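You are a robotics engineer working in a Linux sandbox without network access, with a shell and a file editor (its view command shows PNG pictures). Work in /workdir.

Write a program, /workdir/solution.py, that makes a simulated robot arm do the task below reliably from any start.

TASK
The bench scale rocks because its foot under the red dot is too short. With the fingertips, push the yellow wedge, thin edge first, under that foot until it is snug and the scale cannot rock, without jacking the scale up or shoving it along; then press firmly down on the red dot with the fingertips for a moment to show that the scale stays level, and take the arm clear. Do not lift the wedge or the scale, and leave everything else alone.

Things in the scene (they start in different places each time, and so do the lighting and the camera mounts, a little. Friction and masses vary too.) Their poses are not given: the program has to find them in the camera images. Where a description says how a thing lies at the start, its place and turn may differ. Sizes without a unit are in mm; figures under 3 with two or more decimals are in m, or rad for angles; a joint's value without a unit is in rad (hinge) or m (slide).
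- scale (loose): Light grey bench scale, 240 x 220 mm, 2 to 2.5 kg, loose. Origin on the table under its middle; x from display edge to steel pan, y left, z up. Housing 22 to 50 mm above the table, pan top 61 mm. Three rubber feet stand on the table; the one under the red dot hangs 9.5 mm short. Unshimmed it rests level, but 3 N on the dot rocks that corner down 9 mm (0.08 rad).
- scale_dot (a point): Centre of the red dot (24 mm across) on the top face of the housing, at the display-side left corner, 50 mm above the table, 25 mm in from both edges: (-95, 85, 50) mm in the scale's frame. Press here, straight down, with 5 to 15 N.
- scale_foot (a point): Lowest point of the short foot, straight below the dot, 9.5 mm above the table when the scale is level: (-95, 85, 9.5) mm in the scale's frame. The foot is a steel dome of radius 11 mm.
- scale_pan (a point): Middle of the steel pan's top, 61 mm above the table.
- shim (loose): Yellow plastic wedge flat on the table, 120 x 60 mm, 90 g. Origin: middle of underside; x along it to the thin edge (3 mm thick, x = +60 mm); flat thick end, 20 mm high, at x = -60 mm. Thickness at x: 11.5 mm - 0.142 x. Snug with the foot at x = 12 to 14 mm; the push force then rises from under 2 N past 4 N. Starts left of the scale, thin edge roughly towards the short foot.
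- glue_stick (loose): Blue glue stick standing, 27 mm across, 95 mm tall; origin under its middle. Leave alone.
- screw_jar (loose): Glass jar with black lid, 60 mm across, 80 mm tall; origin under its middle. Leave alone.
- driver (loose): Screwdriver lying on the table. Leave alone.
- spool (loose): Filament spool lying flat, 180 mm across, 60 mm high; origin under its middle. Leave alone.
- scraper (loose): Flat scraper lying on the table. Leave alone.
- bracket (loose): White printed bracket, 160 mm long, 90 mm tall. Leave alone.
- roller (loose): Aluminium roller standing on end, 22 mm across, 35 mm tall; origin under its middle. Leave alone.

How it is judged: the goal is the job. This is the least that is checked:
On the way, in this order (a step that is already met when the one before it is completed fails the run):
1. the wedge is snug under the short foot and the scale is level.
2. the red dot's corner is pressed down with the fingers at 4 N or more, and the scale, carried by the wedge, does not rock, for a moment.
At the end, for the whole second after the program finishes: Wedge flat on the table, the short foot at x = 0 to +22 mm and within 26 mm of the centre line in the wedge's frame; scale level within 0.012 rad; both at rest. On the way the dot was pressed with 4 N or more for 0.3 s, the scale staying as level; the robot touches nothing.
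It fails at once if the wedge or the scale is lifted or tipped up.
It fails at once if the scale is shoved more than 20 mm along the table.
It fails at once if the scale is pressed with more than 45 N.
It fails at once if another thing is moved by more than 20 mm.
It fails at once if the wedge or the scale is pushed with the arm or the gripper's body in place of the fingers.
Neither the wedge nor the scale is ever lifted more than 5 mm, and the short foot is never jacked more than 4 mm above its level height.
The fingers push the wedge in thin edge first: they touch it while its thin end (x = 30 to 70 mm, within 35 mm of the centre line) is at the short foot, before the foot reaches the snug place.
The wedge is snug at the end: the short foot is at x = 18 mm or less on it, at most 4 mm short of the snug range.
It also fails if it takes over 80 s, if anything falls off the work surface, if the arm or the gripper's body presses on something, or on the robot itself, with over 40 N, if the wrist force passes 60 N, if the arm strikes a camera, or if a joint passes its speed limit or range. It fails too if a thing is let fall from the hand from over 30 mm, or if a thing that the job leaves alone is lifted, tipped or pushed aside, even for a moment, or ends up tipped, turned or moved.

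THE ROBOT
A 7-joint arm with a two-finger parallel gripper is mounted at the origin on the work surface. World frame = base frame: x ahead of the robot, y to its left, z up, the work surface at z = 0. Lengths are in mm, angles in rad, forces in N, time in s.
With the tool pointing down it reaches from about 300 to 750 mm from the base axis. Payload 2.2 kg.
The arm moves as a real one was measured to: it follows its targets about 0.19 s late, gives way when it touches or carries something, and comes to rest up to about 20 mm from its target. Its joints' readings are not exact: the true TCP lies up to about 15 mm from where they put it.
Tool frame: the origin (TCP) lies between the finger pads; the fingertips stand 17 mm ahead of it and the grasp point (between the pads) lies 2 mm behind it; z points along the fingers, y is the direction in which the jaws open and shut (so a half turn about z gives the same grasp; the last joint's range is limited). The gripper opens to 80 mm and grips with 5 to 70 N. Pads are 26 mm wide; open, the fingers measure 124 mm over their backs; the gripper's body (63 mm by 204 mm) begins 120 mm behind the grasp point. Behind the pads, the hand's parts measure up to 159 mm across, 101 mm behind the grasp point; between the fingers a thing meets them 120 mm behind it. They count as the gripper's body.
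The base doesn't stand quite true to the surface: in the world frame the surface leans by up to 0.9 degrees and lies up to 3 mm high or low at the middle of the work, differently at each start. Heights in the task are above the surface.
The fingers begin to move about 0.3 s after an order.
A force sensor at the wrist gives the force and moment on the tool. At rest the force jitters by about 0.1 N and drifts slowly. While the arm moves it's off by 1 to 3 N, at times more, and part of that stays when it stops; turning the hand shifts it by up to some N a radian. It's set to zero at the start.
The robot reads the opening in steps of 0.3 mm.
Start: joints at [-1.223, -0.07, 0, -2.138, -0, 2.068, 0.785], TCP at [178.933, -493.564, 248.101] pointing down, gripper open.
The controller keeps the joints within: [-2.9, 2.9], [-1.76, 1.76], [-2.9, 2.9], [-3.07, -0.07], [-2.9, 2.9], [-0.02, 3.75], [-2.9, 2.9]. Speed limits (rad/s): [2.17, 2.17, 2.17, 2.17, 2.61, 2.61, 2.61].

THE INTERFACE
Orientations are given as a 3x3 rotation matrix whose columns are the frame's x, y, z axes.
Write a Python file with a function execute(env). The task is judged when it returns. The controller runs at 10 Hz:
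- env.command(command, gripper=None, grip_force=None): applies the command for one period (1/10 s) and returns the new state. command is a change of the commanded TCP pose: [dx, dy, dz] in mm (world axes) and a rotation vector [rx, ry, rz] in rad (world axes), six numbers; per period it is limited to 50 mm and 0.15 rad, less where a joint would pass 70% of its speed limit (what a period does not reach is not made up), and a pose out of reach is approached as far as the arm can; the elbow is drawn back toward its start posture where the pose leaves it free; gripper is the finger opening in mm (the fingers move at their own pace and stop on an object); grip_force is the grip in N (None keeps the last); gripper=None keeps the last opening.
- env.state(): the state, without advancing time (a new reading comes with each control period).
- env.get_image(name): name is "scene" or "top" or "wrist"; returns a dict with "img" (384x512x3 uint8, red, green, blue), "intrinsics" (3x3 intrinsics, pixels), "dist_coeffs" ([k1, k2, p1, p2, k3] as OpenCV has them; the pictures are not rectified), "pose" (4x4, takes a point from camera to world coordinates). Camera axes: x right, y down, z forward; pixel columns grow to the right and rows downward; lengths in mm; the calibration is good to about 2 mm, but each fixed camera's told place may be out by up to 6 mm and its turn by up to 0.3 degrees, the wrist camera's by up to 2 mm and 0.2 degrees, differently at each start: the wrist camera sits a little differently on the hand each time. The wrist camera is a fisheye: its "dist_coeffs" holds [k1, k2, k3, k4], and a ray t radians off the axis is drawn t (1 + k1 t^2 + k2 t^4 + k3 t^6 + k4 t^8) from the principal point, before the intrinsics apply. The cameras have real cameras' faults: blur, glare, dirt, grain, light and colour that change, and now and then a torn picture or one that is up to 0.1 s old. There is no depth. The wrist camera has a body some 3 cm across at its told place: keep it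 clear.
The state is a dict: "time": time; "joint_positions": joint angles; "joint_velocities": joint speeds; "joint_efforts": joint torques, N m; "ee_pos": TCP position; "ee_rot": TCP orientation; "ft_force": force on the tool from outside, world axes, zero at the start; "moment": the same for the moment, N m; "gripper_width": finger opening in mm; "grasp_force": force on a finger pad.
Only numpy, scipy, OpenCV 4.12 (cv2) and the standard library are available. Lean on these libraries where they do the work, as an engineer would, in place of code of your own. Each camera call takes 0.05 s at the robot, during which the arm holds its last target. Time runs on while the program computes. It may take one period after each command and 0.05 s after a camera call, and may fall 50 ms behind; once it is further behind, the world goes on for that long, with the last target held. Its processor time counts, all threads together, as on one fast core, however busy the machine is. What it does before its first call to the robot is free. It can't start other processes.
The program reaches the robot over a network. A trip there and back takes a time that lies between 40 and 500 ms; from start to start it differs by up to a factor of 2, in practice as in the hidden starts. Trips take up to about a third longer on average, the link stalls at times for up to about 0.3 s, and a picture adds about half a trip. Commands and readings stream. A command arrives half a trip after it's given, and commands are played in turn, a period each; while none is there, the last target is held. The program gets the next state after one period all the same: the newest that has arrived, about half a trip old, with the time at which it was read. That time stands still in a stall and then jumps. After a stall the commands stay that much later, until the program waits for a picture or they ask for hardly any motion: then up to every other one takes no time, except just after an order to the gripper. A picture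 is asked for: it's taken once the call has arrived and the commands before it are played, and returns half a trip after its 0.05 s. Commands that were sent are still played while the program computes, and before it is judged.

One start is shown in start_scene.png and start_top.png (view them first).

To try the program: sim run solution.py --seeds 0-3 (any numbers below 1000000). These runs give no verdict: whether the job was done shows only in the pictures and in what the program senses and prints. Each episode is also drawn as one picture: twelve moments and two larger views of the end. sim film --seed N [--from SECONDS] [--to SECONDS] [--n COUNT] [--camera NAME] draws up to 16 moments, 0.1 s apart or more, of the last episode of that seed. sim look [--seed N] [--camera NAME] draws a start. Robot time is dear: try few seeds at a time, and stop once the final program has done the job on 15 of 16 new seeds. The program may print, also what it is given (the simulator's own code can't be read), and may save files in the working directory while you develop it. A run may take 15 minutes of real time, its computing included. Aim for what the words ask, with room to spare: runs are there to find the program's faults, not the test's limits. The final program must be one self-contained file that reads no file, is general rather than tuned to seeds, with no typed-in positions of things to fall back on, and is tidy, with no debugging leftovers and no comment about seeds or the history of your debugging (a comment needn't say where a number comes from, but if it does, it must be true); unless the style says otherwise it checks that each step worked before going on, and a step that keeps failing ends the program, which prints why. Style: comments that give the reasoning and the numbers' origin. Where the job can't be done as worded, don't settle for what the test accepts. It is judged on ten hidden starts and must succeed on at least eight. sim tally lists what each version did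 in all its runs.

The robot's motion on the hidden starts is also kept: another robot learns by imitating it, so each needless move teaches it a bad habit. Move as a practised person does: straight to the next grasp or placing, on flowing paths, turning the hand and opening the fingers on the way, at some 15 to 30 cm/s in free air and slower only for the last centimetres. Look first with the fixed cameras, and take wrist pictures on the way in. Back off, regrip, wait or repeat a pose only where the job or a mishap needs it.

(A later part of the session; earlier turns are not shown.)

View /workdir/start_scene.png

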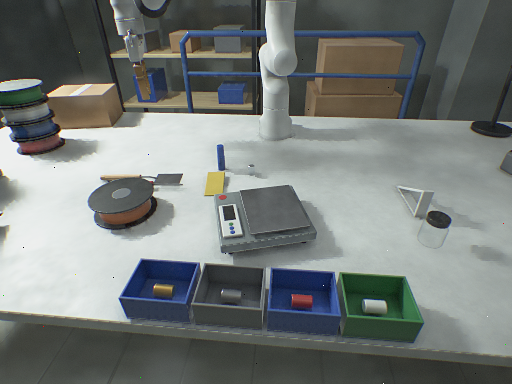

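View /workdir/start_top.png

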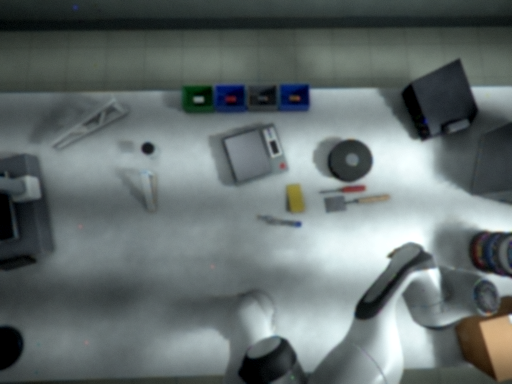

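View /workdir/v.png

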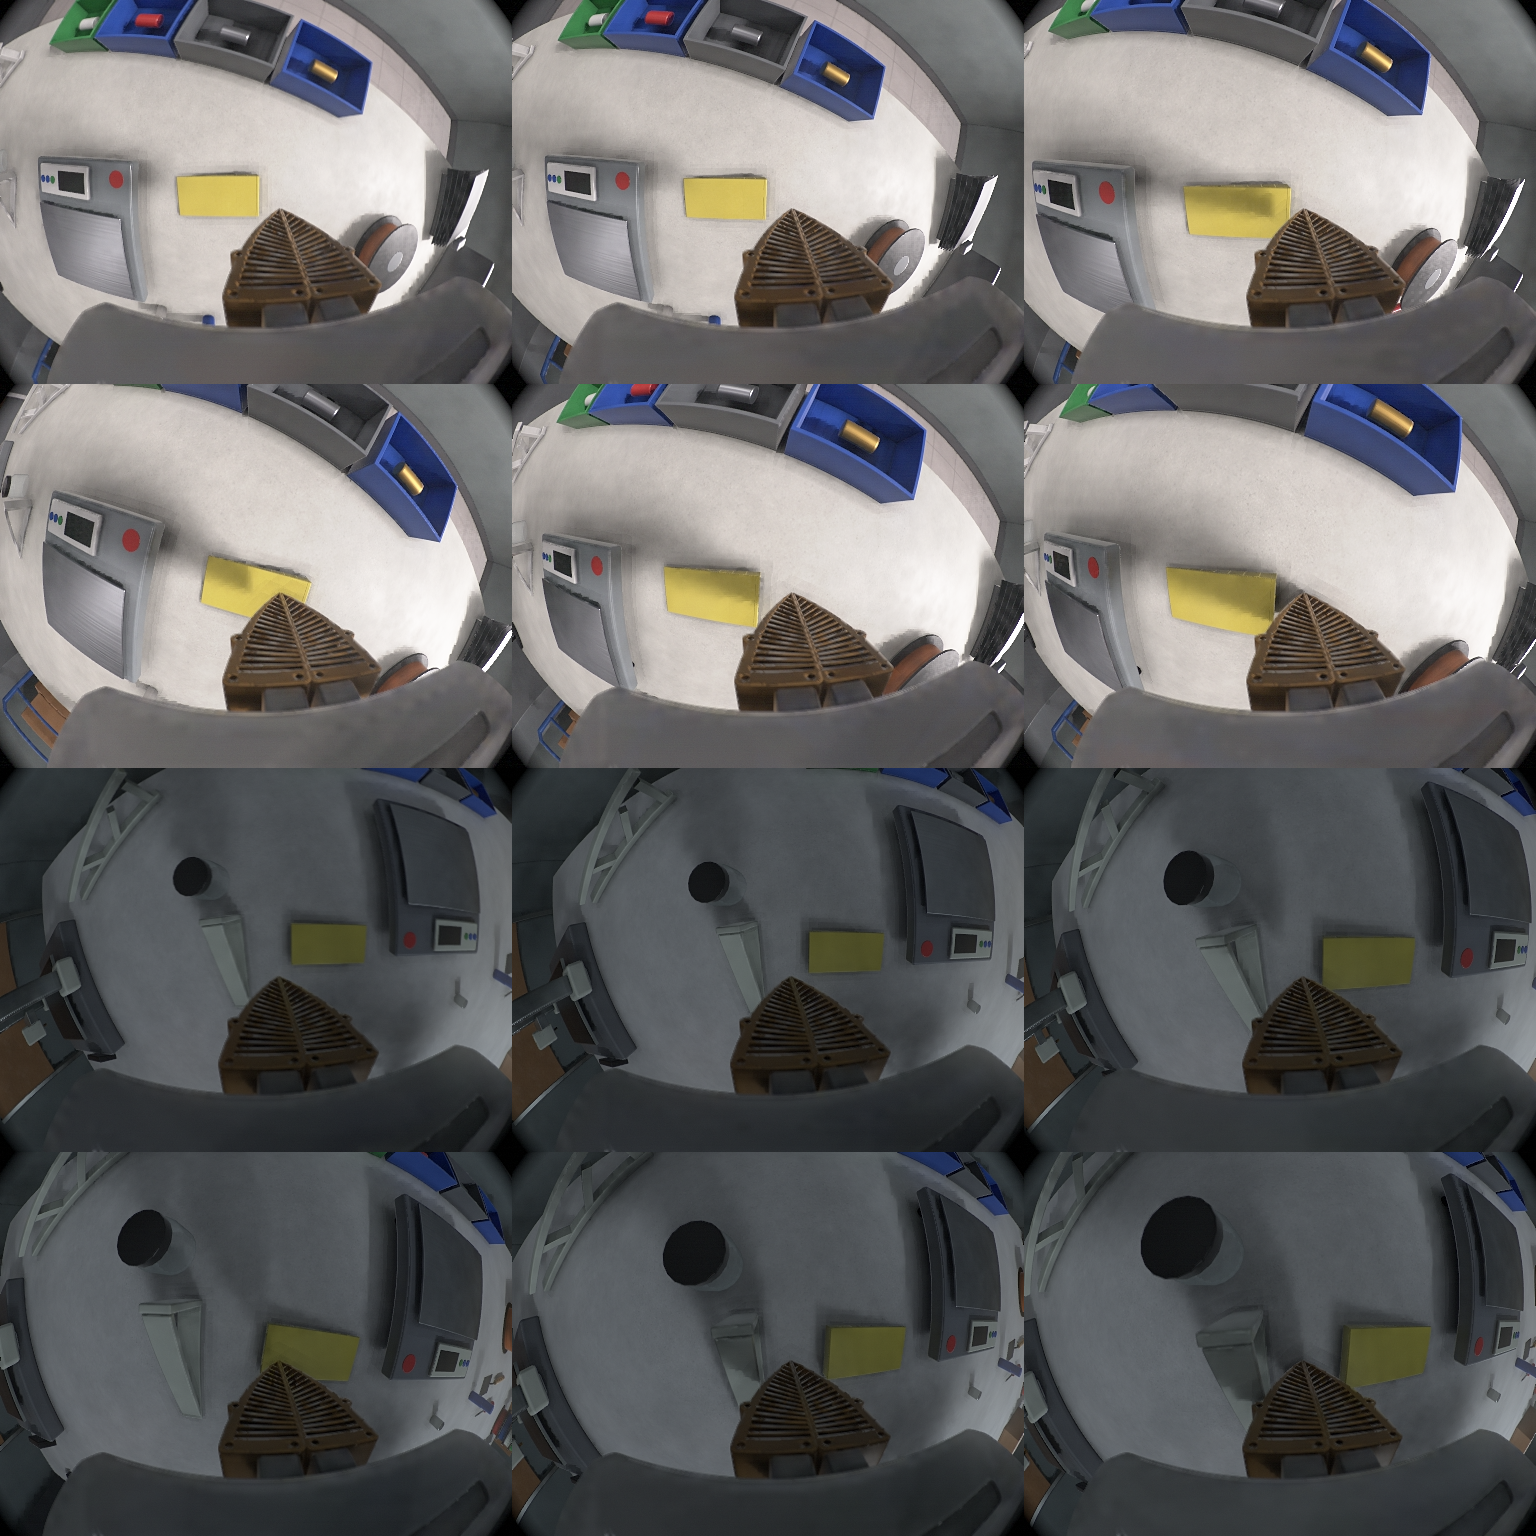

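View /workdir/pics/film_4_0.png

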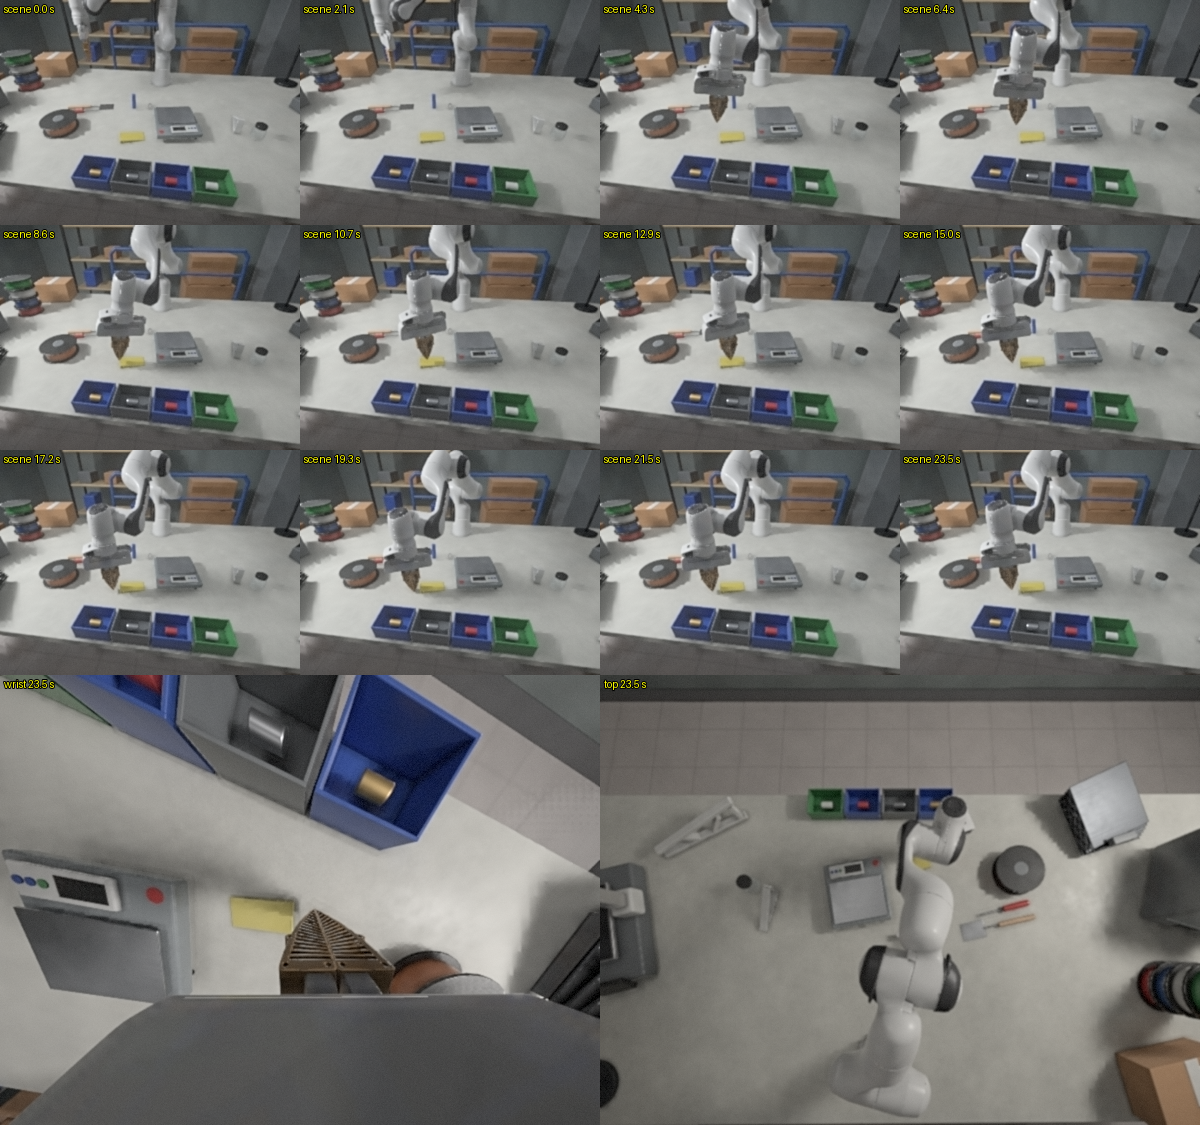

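```bash
cd /workdir; cat > kin.py <<'E'
import numpy as np
from scipy.spatial.transform import Rotation as Rot
DH=[(0,333,0),(0,0,-1),(0,316,1),(82.5,0,1),(-82.5,384,-1),(0,0,1),(88,0,1)]
TOOL=107+103.4
def fk(q,tool=None):
    R=np.eye(3);p=np.zeros(3);ax=[];o=[]
    for (a,d,t),qi in zip(DH,q):
        p=p+R[:,0]*a
        if t: R=R@np.array([[1,0,0],[0,0,-t],[0,t,0]])
        p=p+R[:,2]*d;c,s=np.cos(qi),np.sin(qi);R=R@np.array([[c,-s,0],[s,c,0],[0,0,1]])
        ax.append(R[:,2]);o.append(p)
    p=p+R[:,2]*(TOOL if tool is None else tool);R=R@Rot.from_euler('z',-np.pi/4).as_matrix()
    ax=np.array(ax);J=np.vstack([np.cross(ax,p-np.array(o)).T,ax.T])
    return p,R,J
E
cat > an2.py <<'E'
import pickle,kin
from kin import *
np.set_printoptions(precision=2,suppress=True,linewidth=200,floatmode='fixed')
L,P=pickle.load(open('data/e1.pkl','rb'))
for i in (0,30,100,160):
    s=L[i][2];p,R,J=fk(s['joint_positions'],0);print(R.T@(s['ee_pos']-p),Rot.from_matrix(R.T@s['ee_rot']).as_rotvec()*1000)
for k in (1,0):
  L,P=pickle.load(open(f'data/e{k}.pkl','rb'))
  for i in range(0,len(L),4):
    s=L[i][2];print(i,np.degrees(s['joint_positions']),s['joint_efforts'])
E
python3 an2.py
```

```text
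[ -0.00  -0.00 295.30] [0.00 0.00 0.40]
[  0.00  -0.00 295.30] [0.00 0.00 0.40]
[  0.00  -0.00 295.30] [0.00 0.00 0.40]
[  0.00  -0.00 295.30] [0.00 0.00 0.40]
0 [ -70.07   -3.71   -0.00 -122.45    0.00  118.49   44.98] [ -0.09 -28.38  -0.15  23.05   0.55   2.50  -0.01]
4 [ -70.07   -3.71    0.01 -122.45   -0.00  118.48   44.98] [  1.33 -28.34   1.25  22.63   0.51   2.53  -0.23]
8 [ -68.41   -3.71    1.73 -123.13   -0.00  118.68   44.71] [  1.34 -29.44   1.17  21.95   0.07   3.27  -0.45]
12 [ -64.01   -3.75    5.38 -125.71   -0.66  121.79   43.23] [  1.07 -29.89   0.74  21.92  -0.01   3.29  -0.43]
16 [ -57.68   -3.74    9.96 -128.07   -2.43  125.57   41.59] [  0.64 -26.60   0.21  21.71  -0.04   3.34  -0.41]
20 [ -50.32   -0.76   14.28 -127.95   -6.17  129.60   40.21] [  0.37 -27.54   0.22  23.69  -0.03   3.41  -0.41]
24 [ -42.47    6.67   16.86 -122.08  -11.92  131.25   38.58] [  0.31 -31.21   1.47  23.00  -0.06   3.35  -0.41]
28 [ -34.58   15.90   17.19 -112.86  -17.28  131.28   35.43] [  0.21 -36.59   2.47  22.92  -0.09   2.76  -0.42]
32 [ -28.20   23.96   16.32 -103.80  -20.12  131.28   31.04] [ -0.04 -41.36   2.87  23.07  -0.09   1.75  -0.42]
36 [-22.15  29.62  12.80 -96.26 -20.47 130.38  26.65] [  0.48 -44.60   3.36  23.33   0.42   1.74  -0.46]
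40 [-20.73  29.61  11.11 -96.14 -20.27 130.37  26.33] [  0.57 -45.23   2.84  23.48   1.30   2.00  -0.43]
44 [-18.02  29.62   8.04 -95.90 -18.49 130.37  25.31] [  0.49 -45.85   1.96  23.50   1.30   2.16  -0.45]
48 [-16.80  30.17   6.59 -95.90 -17.88 130.37  25.09] [  0.54 -44.15   1.53  21.86   1.29   3.33  -0.39]
52 [-15.05  33.68   4.40 -95.89 -17.56 133.41  25.09] [  0.56 -47.20   1.28  21.50   1.29   3.41  -0.21]
56 [-13.76  35.51   2.79 -95.89 -16.93 135.25  25.09] [  0.55 -47.93   0.85  21.57   1.30   3.41  -0.36]
60 [-12.02  35.51   0.84 -95.89 -15.44 135.49  24.57] [  0.44 -47.98   0.10  21.53   1.29   3.39  -0.45]
64 [-12.01  35.51   0.83 -95.90 -14.40 135.49  22.91] [ -0.33 -48.27   1.01  21.64   1.32   2.83  -0.46]
68 [-12.82  35.51   1.82 -95.89 -10.00 135.17  15.22] [ -1.15 -48.78   1.82  22.30   1.30   1.68  -0.43]
72 [-14.67  35.51   3.96 -95.33  -6.12 132.21   7.77] [ -0.94 -48.40   2.62  22.61   1.26   1.67  -0.43]
76 [-15.05  35.51   4.39 -94.93  -4.66 131.13   5.25] [ -0.48 -48.15   2.22  22.57   1.28   1.63  -0.44]
80 [-15.05  35.51   4.39 -94.93  -4.06 131.13   4.80] [ -0.06 -48.19   1.38  22.56   1.27   1.62  -0.46]
84 [-14.95  35.51   4.36 -94.93  -3.78 131.13   4.73] [  0.70 -48.30   1.34  22.06   1.28   1.66  -0.42]
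88 [-14.22  35.51   3.89 -94.93  -3.39 131.13   4.73] [  0.48 -48.53   1.07  21.64   1.28   1.71  -0.40]
92 [-13.58  35.51   3.47 -94.93  -3.05 131.13   4.73] [  0.53 -48.72   0.97  21.16   1.29   1.73  -0.37]
96 [-12.99  35.51   3.11 -94.93  -2.76 131.13   4.73] [  0.52 -48.92   0.85  20.71   1.27   1.77  -0.33]
100 [-12.47  35.51   2.83 -95.07  -2.52 131.13   4.73] [  0.50 -49.48   0.74  20.74   1.27   1.93  -0.26]
104 [-12.12  35.51   2.54 -95.14  -2.32 131.13   4.73] [  0.50 -49.58   0.65  20.75   1.28   1.94  -0.29]
108 [-11.92  35.51   2.30 -95.14  -2.16 131.13   4.73] [  0.52 -49.62   0.58  20.78   1.28   1.95  -0.33]
112 [-11.85  35.51   1.34 -95.13  -1.56 131.13   4.73] [ -1.09 -48.30  -0.16  22.86   1.30   1.86   0.02]
116 [-12.92  37.27  -0.69 -91.69  -0.15 129.73   5.01] [ -0.77 -47.54  -0.17  22.73   1.26   1.60   0.47]
120 [-14.67  41.45  -1.39 -85.45   0.54 127.62   6.55] [  0.00 -50.59   0.12  23.13   1.32   1.59   0.44]
124 [-14.88  42.46  -1.39 -83.87   0.56 127.11   6.98] [ -0.49 -50.55   0.18  23.28   1.20   1.60   0.48]
128 [-14.88  42.46  -1.39 -83.83   0.56 127.08   7.05] [ -0.59 -50.55   0.39  23.30   1.06   1.64   0.47]
132 [-14.88  42.73  -1.39 -83.83   0.56 127.08   7.07] [ -0.68 -50.52   0.59  23.26   0.97   1.99   0.47]
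136 [-14.88  43.25  -1.39 -83.75   0.56 127.08   7.10] [ -0.76 -50.67   0.74  23.21   0.89   2.33   0.43]
140 [-14.88  43.77  -1.39 -83.63   0.56 127.08   7.12] [ -0.83 -50.76   0.86  23.12   0.80   2.64   0.46]
144 [-14.88  44.31  -1.39 -83.49   0.56 127.08   7.15] [ -0.92 -50.86   0.92  23.04   0.74   2.96   0.44]
148 [-14.90  44.85  -1.34 -83.33   0.56 127.09   7.17] [ -0.98 -50.95   0.96  22.96   0.69   3.25   0.47]
152 [-14.97  45.42  -1.26 -83.26   0.56 127.54   7.18] [ -0.99 -51.06   1.00  22.88   0.62   3.26   0.46]
156 [-15.02  45.52  -1.21 -83.21   0.56 127.61   7.18] [ -0.93 -48.76   1.07  21.72   0.62   3.21   0.48]
160 [-15.06  45.55  -1.17 -83.21   0.56 127.64   7.18] [ -0.93 -46.86   1.15  20.76   0.58   3.27   0.45]
164 [-15.09  45.56  -1.14 -83.21   0.56 127.65   7.19] [ -0.88 -45.77   1.14  20.22   0.56   3.29   0.45]
168 [-15.13  45.56  -1.10 -83.21   0.56 127.65   7.19] [ -0.86 -45.81   1.17  20.25   0.50   3.28   0.47]
172 [-15.14  45.56  -1.10 -83.20   0.56 127.65   7.19] [ -0.85 -46.40   1.20  20.54   0.51   3.27   0.46]
176 [-15.15  45.56  -1.08 -83.12   0.56 127.65   7.19] [ -0.87 -50.87   1.19  22.60   0.49   3.08   0.47]
180 [-15.15  45.53  -1.04 -82.24   0.56 127.65   7.22] [ -0.97 -54.36   1.05  23.07   0.44   2.16   0.43]
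184 [-15.16  44.51  -1.03 -82.02   0.56 127.40   7.23] [ -0.98 -53.50   1.06  22.98   0.48   1.63   0.47]
0 [ -70.07   -3.71   -0.00 -122.45   -0.00  118.49   44.98] [  0.36 -28.49   0.29  23.04   0.57   2.48  -0.02]
4 [ -70.07   -3.71    0.00 -122.46   -0.00  118.48   44.98] [  1.47 -28.96   1.43  22.02   0.66   2.34  -0.16]
8 [ -68.66   -5.60    1.37 -125.81    0.09  118.48   44.98] [  1.96 -30.53   1.77  21.90   1.52   2.82  -0.16]
12 [ -63.55  -15.04    5.00 -136.79    3.04  118.56   44.98] [  1.48 -23.03   0.51  21.60   1.48   3.15  -0.02]
16 [ -52.99  -26.38   10.83 -149.01    9.85  119.13   45.91] [  1.16 -15.01  -1.57  21.69   1.48   3.15   0.47]
20 [ -37.01  -31.81   18.80 -155.43   18.49  122.10   52.24] [  0.35 -10.00  -3.99  21.40   1.48   3.24   0.49]
24 [ -22.02  -27.07   27.24 -154.20   23.32  130.05   60.40] [-0.23 -9.33 -5.25 23.03  1.38  3.43  0.49]
28 [ -13.19  -11.31   33.19 -143.49   19.03  137.52   68.96] [  0.10 -16.94  -3.10  22.19  -0.10   3.43   0.48]
32 [  -5.30    5.35   33.43 -130.00    7.78  140.06   77.32] [  0.12 -26.33   0.13  22.16  -0.04   3.49   0.43]
36 [   4.15   16.39   28.07 -118.89    3.14  140.06   79.46] [  0.42 -33.50   3.69  22.44  -0.13   2.83   0.31]
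40 [   6.04   16.39   26.07 -118.71    3.13  140.06   79.45] [  0.52 -34.54   3.43  22.51   0.89   2.85   0.16]
44 [   9.95   16.39   22.17 -118.33    3.83  140.06   79.46] [  0.47 -36.05   2.83  22.53   1.30   2.83  -0.10]
48 [  11.66   16.71   20.38 -118.33    4.21  140.09   79.46] [  0.45 -34.01   2.54  20.51   1.29   3.64  -0.33]
52 [  14.31   20.64   17.72 -118.56    4.26  144.00   79.25] [  0.45 -37.73   3.03  20.03   1.22   3.61  -0.46]
56 [  16.10   22.99   15.88 -118.60    4.88  146.23   78.49] [  0.51 -39.03   3.13  19.99   1.17   3.62  -0.47]
60 [  18.35   22.99   13.66 -118.60    6.44  146.40   77.44] [  0.39 -39.89   2.50  20.30   1.15   3.59  -0.49]
64 [  18.78   22.99   13.16 -118.59    6.45  146.41   76.88] [  0.66 -40.28   2.43  20.51  -0.34   2.59  -0.48]
68 [  21.29   22.99   10.42 -118.26    2.82  144.89   75.92] [  0.38 -41.46   1.81  21.10  -0.16   1.86  -0.51]
72 [  23.58   22.87    7.97 -117.25   -1.58  141.32   75.07] [  0.47 -41.56   1.33  21.02  -0.14   1.76  -0.44]
76 [  25.10   22.82    6.46 -116.94   -2.88  140.18   74.44] [  0.40 -41.70   0.94  21.07   0.05   1.75  -0.46]
80 [  26.14   22.82    5.37 -116.91   -2.88  140.18   74.27] [  0.44 -41.83   0.76  21.09   0.40   1.73  -0.45]
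84 [  26.39   22.79    4.90 -116.91   -2.88  140.18   74.00] [  0.47 -41.88   0.69  20.52   0.74   1.71  -0.47]
88 [  26.70   22.73    4.25 -116.91   -2.88  140.14   73.61] [  0.46 -41.88   0.52  19.89   1.02   1.74  -0.46]
92 [  26.93   22.67    3.70 -116.91   -2.88  140.09   73.23] [  0.45 -41.93   0.37  19.29   1.25   1.72  -0.45]
96 [  27.08   22.49    3.22 -117.17   -2.75  140.09   72.80] [  0.48 -41.84   0.29  19.23   1.32   1.79  -0.42]
100 [  27.17   22.12    2.81 -117.66   -2.51  140.09   72.33] [  0.45 -41.61   0.17  19.21   1.32   1.91  -0.43]
104 [  27.34   21.93    2.52 -117.90   -2.35  140.09   72.12] [  0.46 -41.49   0.07  19.20   1.28   1.93  -0.47]
108 [  27.58   21.93    2.29 -117.91   -2.23  140.09   72.05] [  0.45 -41.54   0.05  19.20   1.31   1.95  -0.45]
112 [  28.45   21.93    2.05 -117.89   -1.69  140.09   72.40] [  1.21 -40.23   0.61  21.40   1.29   1.99   0.50]
116 [  31.78   23.67    1.81 -114.58   -1.56  139.04   79.89] [  0.12 -39.79  -0.27  21.25   1.34   1.71   0.44]
120 [  34.60   27.73    1.38 -109.02   -1.38  137.44   86.36] [ -0.42 -43.15  -0.53  21.53   1.35   1.74   0.43]
124 [  34.96   28.66    1.14 -107.72   -1.29  137.04   87.14] [  0.30 -43.27   0.06  21.79   1.37   1.78   0.43]
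128 [  34.96   28.66    1.12 -107.69   -1.24  137.02   87.14] [  0.33 -43.29  -0.04  21.81   1.35   1.73   0.43]
132 [  34.97   28.91    1.11 -107.69   -1.23  137.02   87.14] [  0.36 -43.17  -0.04  21.68   1.38   2.12   0.42]
136 [  35.01   29.49    1.06 -107.62   -1.21  137.02   87.14] [  0.34 -43.39  -0.07  21.65   1.32   2.50   0.42]
140 [  35.05   30.07    1.03 -107.48   -1.19  137.02   87.14] [  0.33 -43.54  -0.01  21.51   1.33   2.86   0.44]
144 [  35.08   30.68    1.00 -107.32   -1.17  137.02   87.14] [  0.35 -43.71  -0.01  21.41   1.35   3.20   0.44]
148 [  35.10   31.29    0.97 -107.20   -1.16  137.24   87.14] [  0.34 -43.84  -0.00  21.29   1.35   3.35   0.43]
152 [  35.12   31.95    0.95 -107.16   -1.15  137.85   87.14] [  0.36 -44.03   0.02  21.16   1.35   3.34   0.39]
156 [  35.14   32.37    0.93 -107.10   -1.14  138.24   87.14] [  0.35 -42.92   0.01  20.52   1.32   3.37   0.43]
160 [  35.15   32.40    0.92 -107.10   -1.13  138.26   87.14] [  0.37 -41.13  -0.02  19.61   1.31   3.41   0.41]
164 [  35.16   32.43    0.91 -107.10   -1.12  138.29   87.14] [  0.38 -39.36  -0.01  18.75   1.30   3.50   0.39]
168 [  35.16   32.43    0.90 -107.10   -1.11  138.29   87.14] [  0.35 -39.20  -0.02  18.69   1.32   3.47   0.39]
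172 [  35.17   32.43    0.89 -107.10   -1.10  138.29   87.14] [  0.35 -39.18  -0.07  18.68   1.33   3.51   0.40]
176 [  35.17   32.43    0.89 -107.08   -1.10  138.29   87.14] [  0.37 -41.46  -0.02  19.74   1.32   3.36   0.39]
180 [  35.18   32.43    0.88 -106.81   -1.10  138.29   87.14] [  0.35 -46.13   0.01  21.31   1.33   2.83   0.38]
184 [  35.19   31.85    0.86 -106.22   -1.10  138.29   87.14] [  0.43 -47.02   0.10  21.37   1.33   1.75   0.40]
188 [  35.23   30.62    0.86 -106.22   -1.09  137.46   87.14] [  0.34 -45.97  -0.05  21.17   1.36   1.74   0.38]
```

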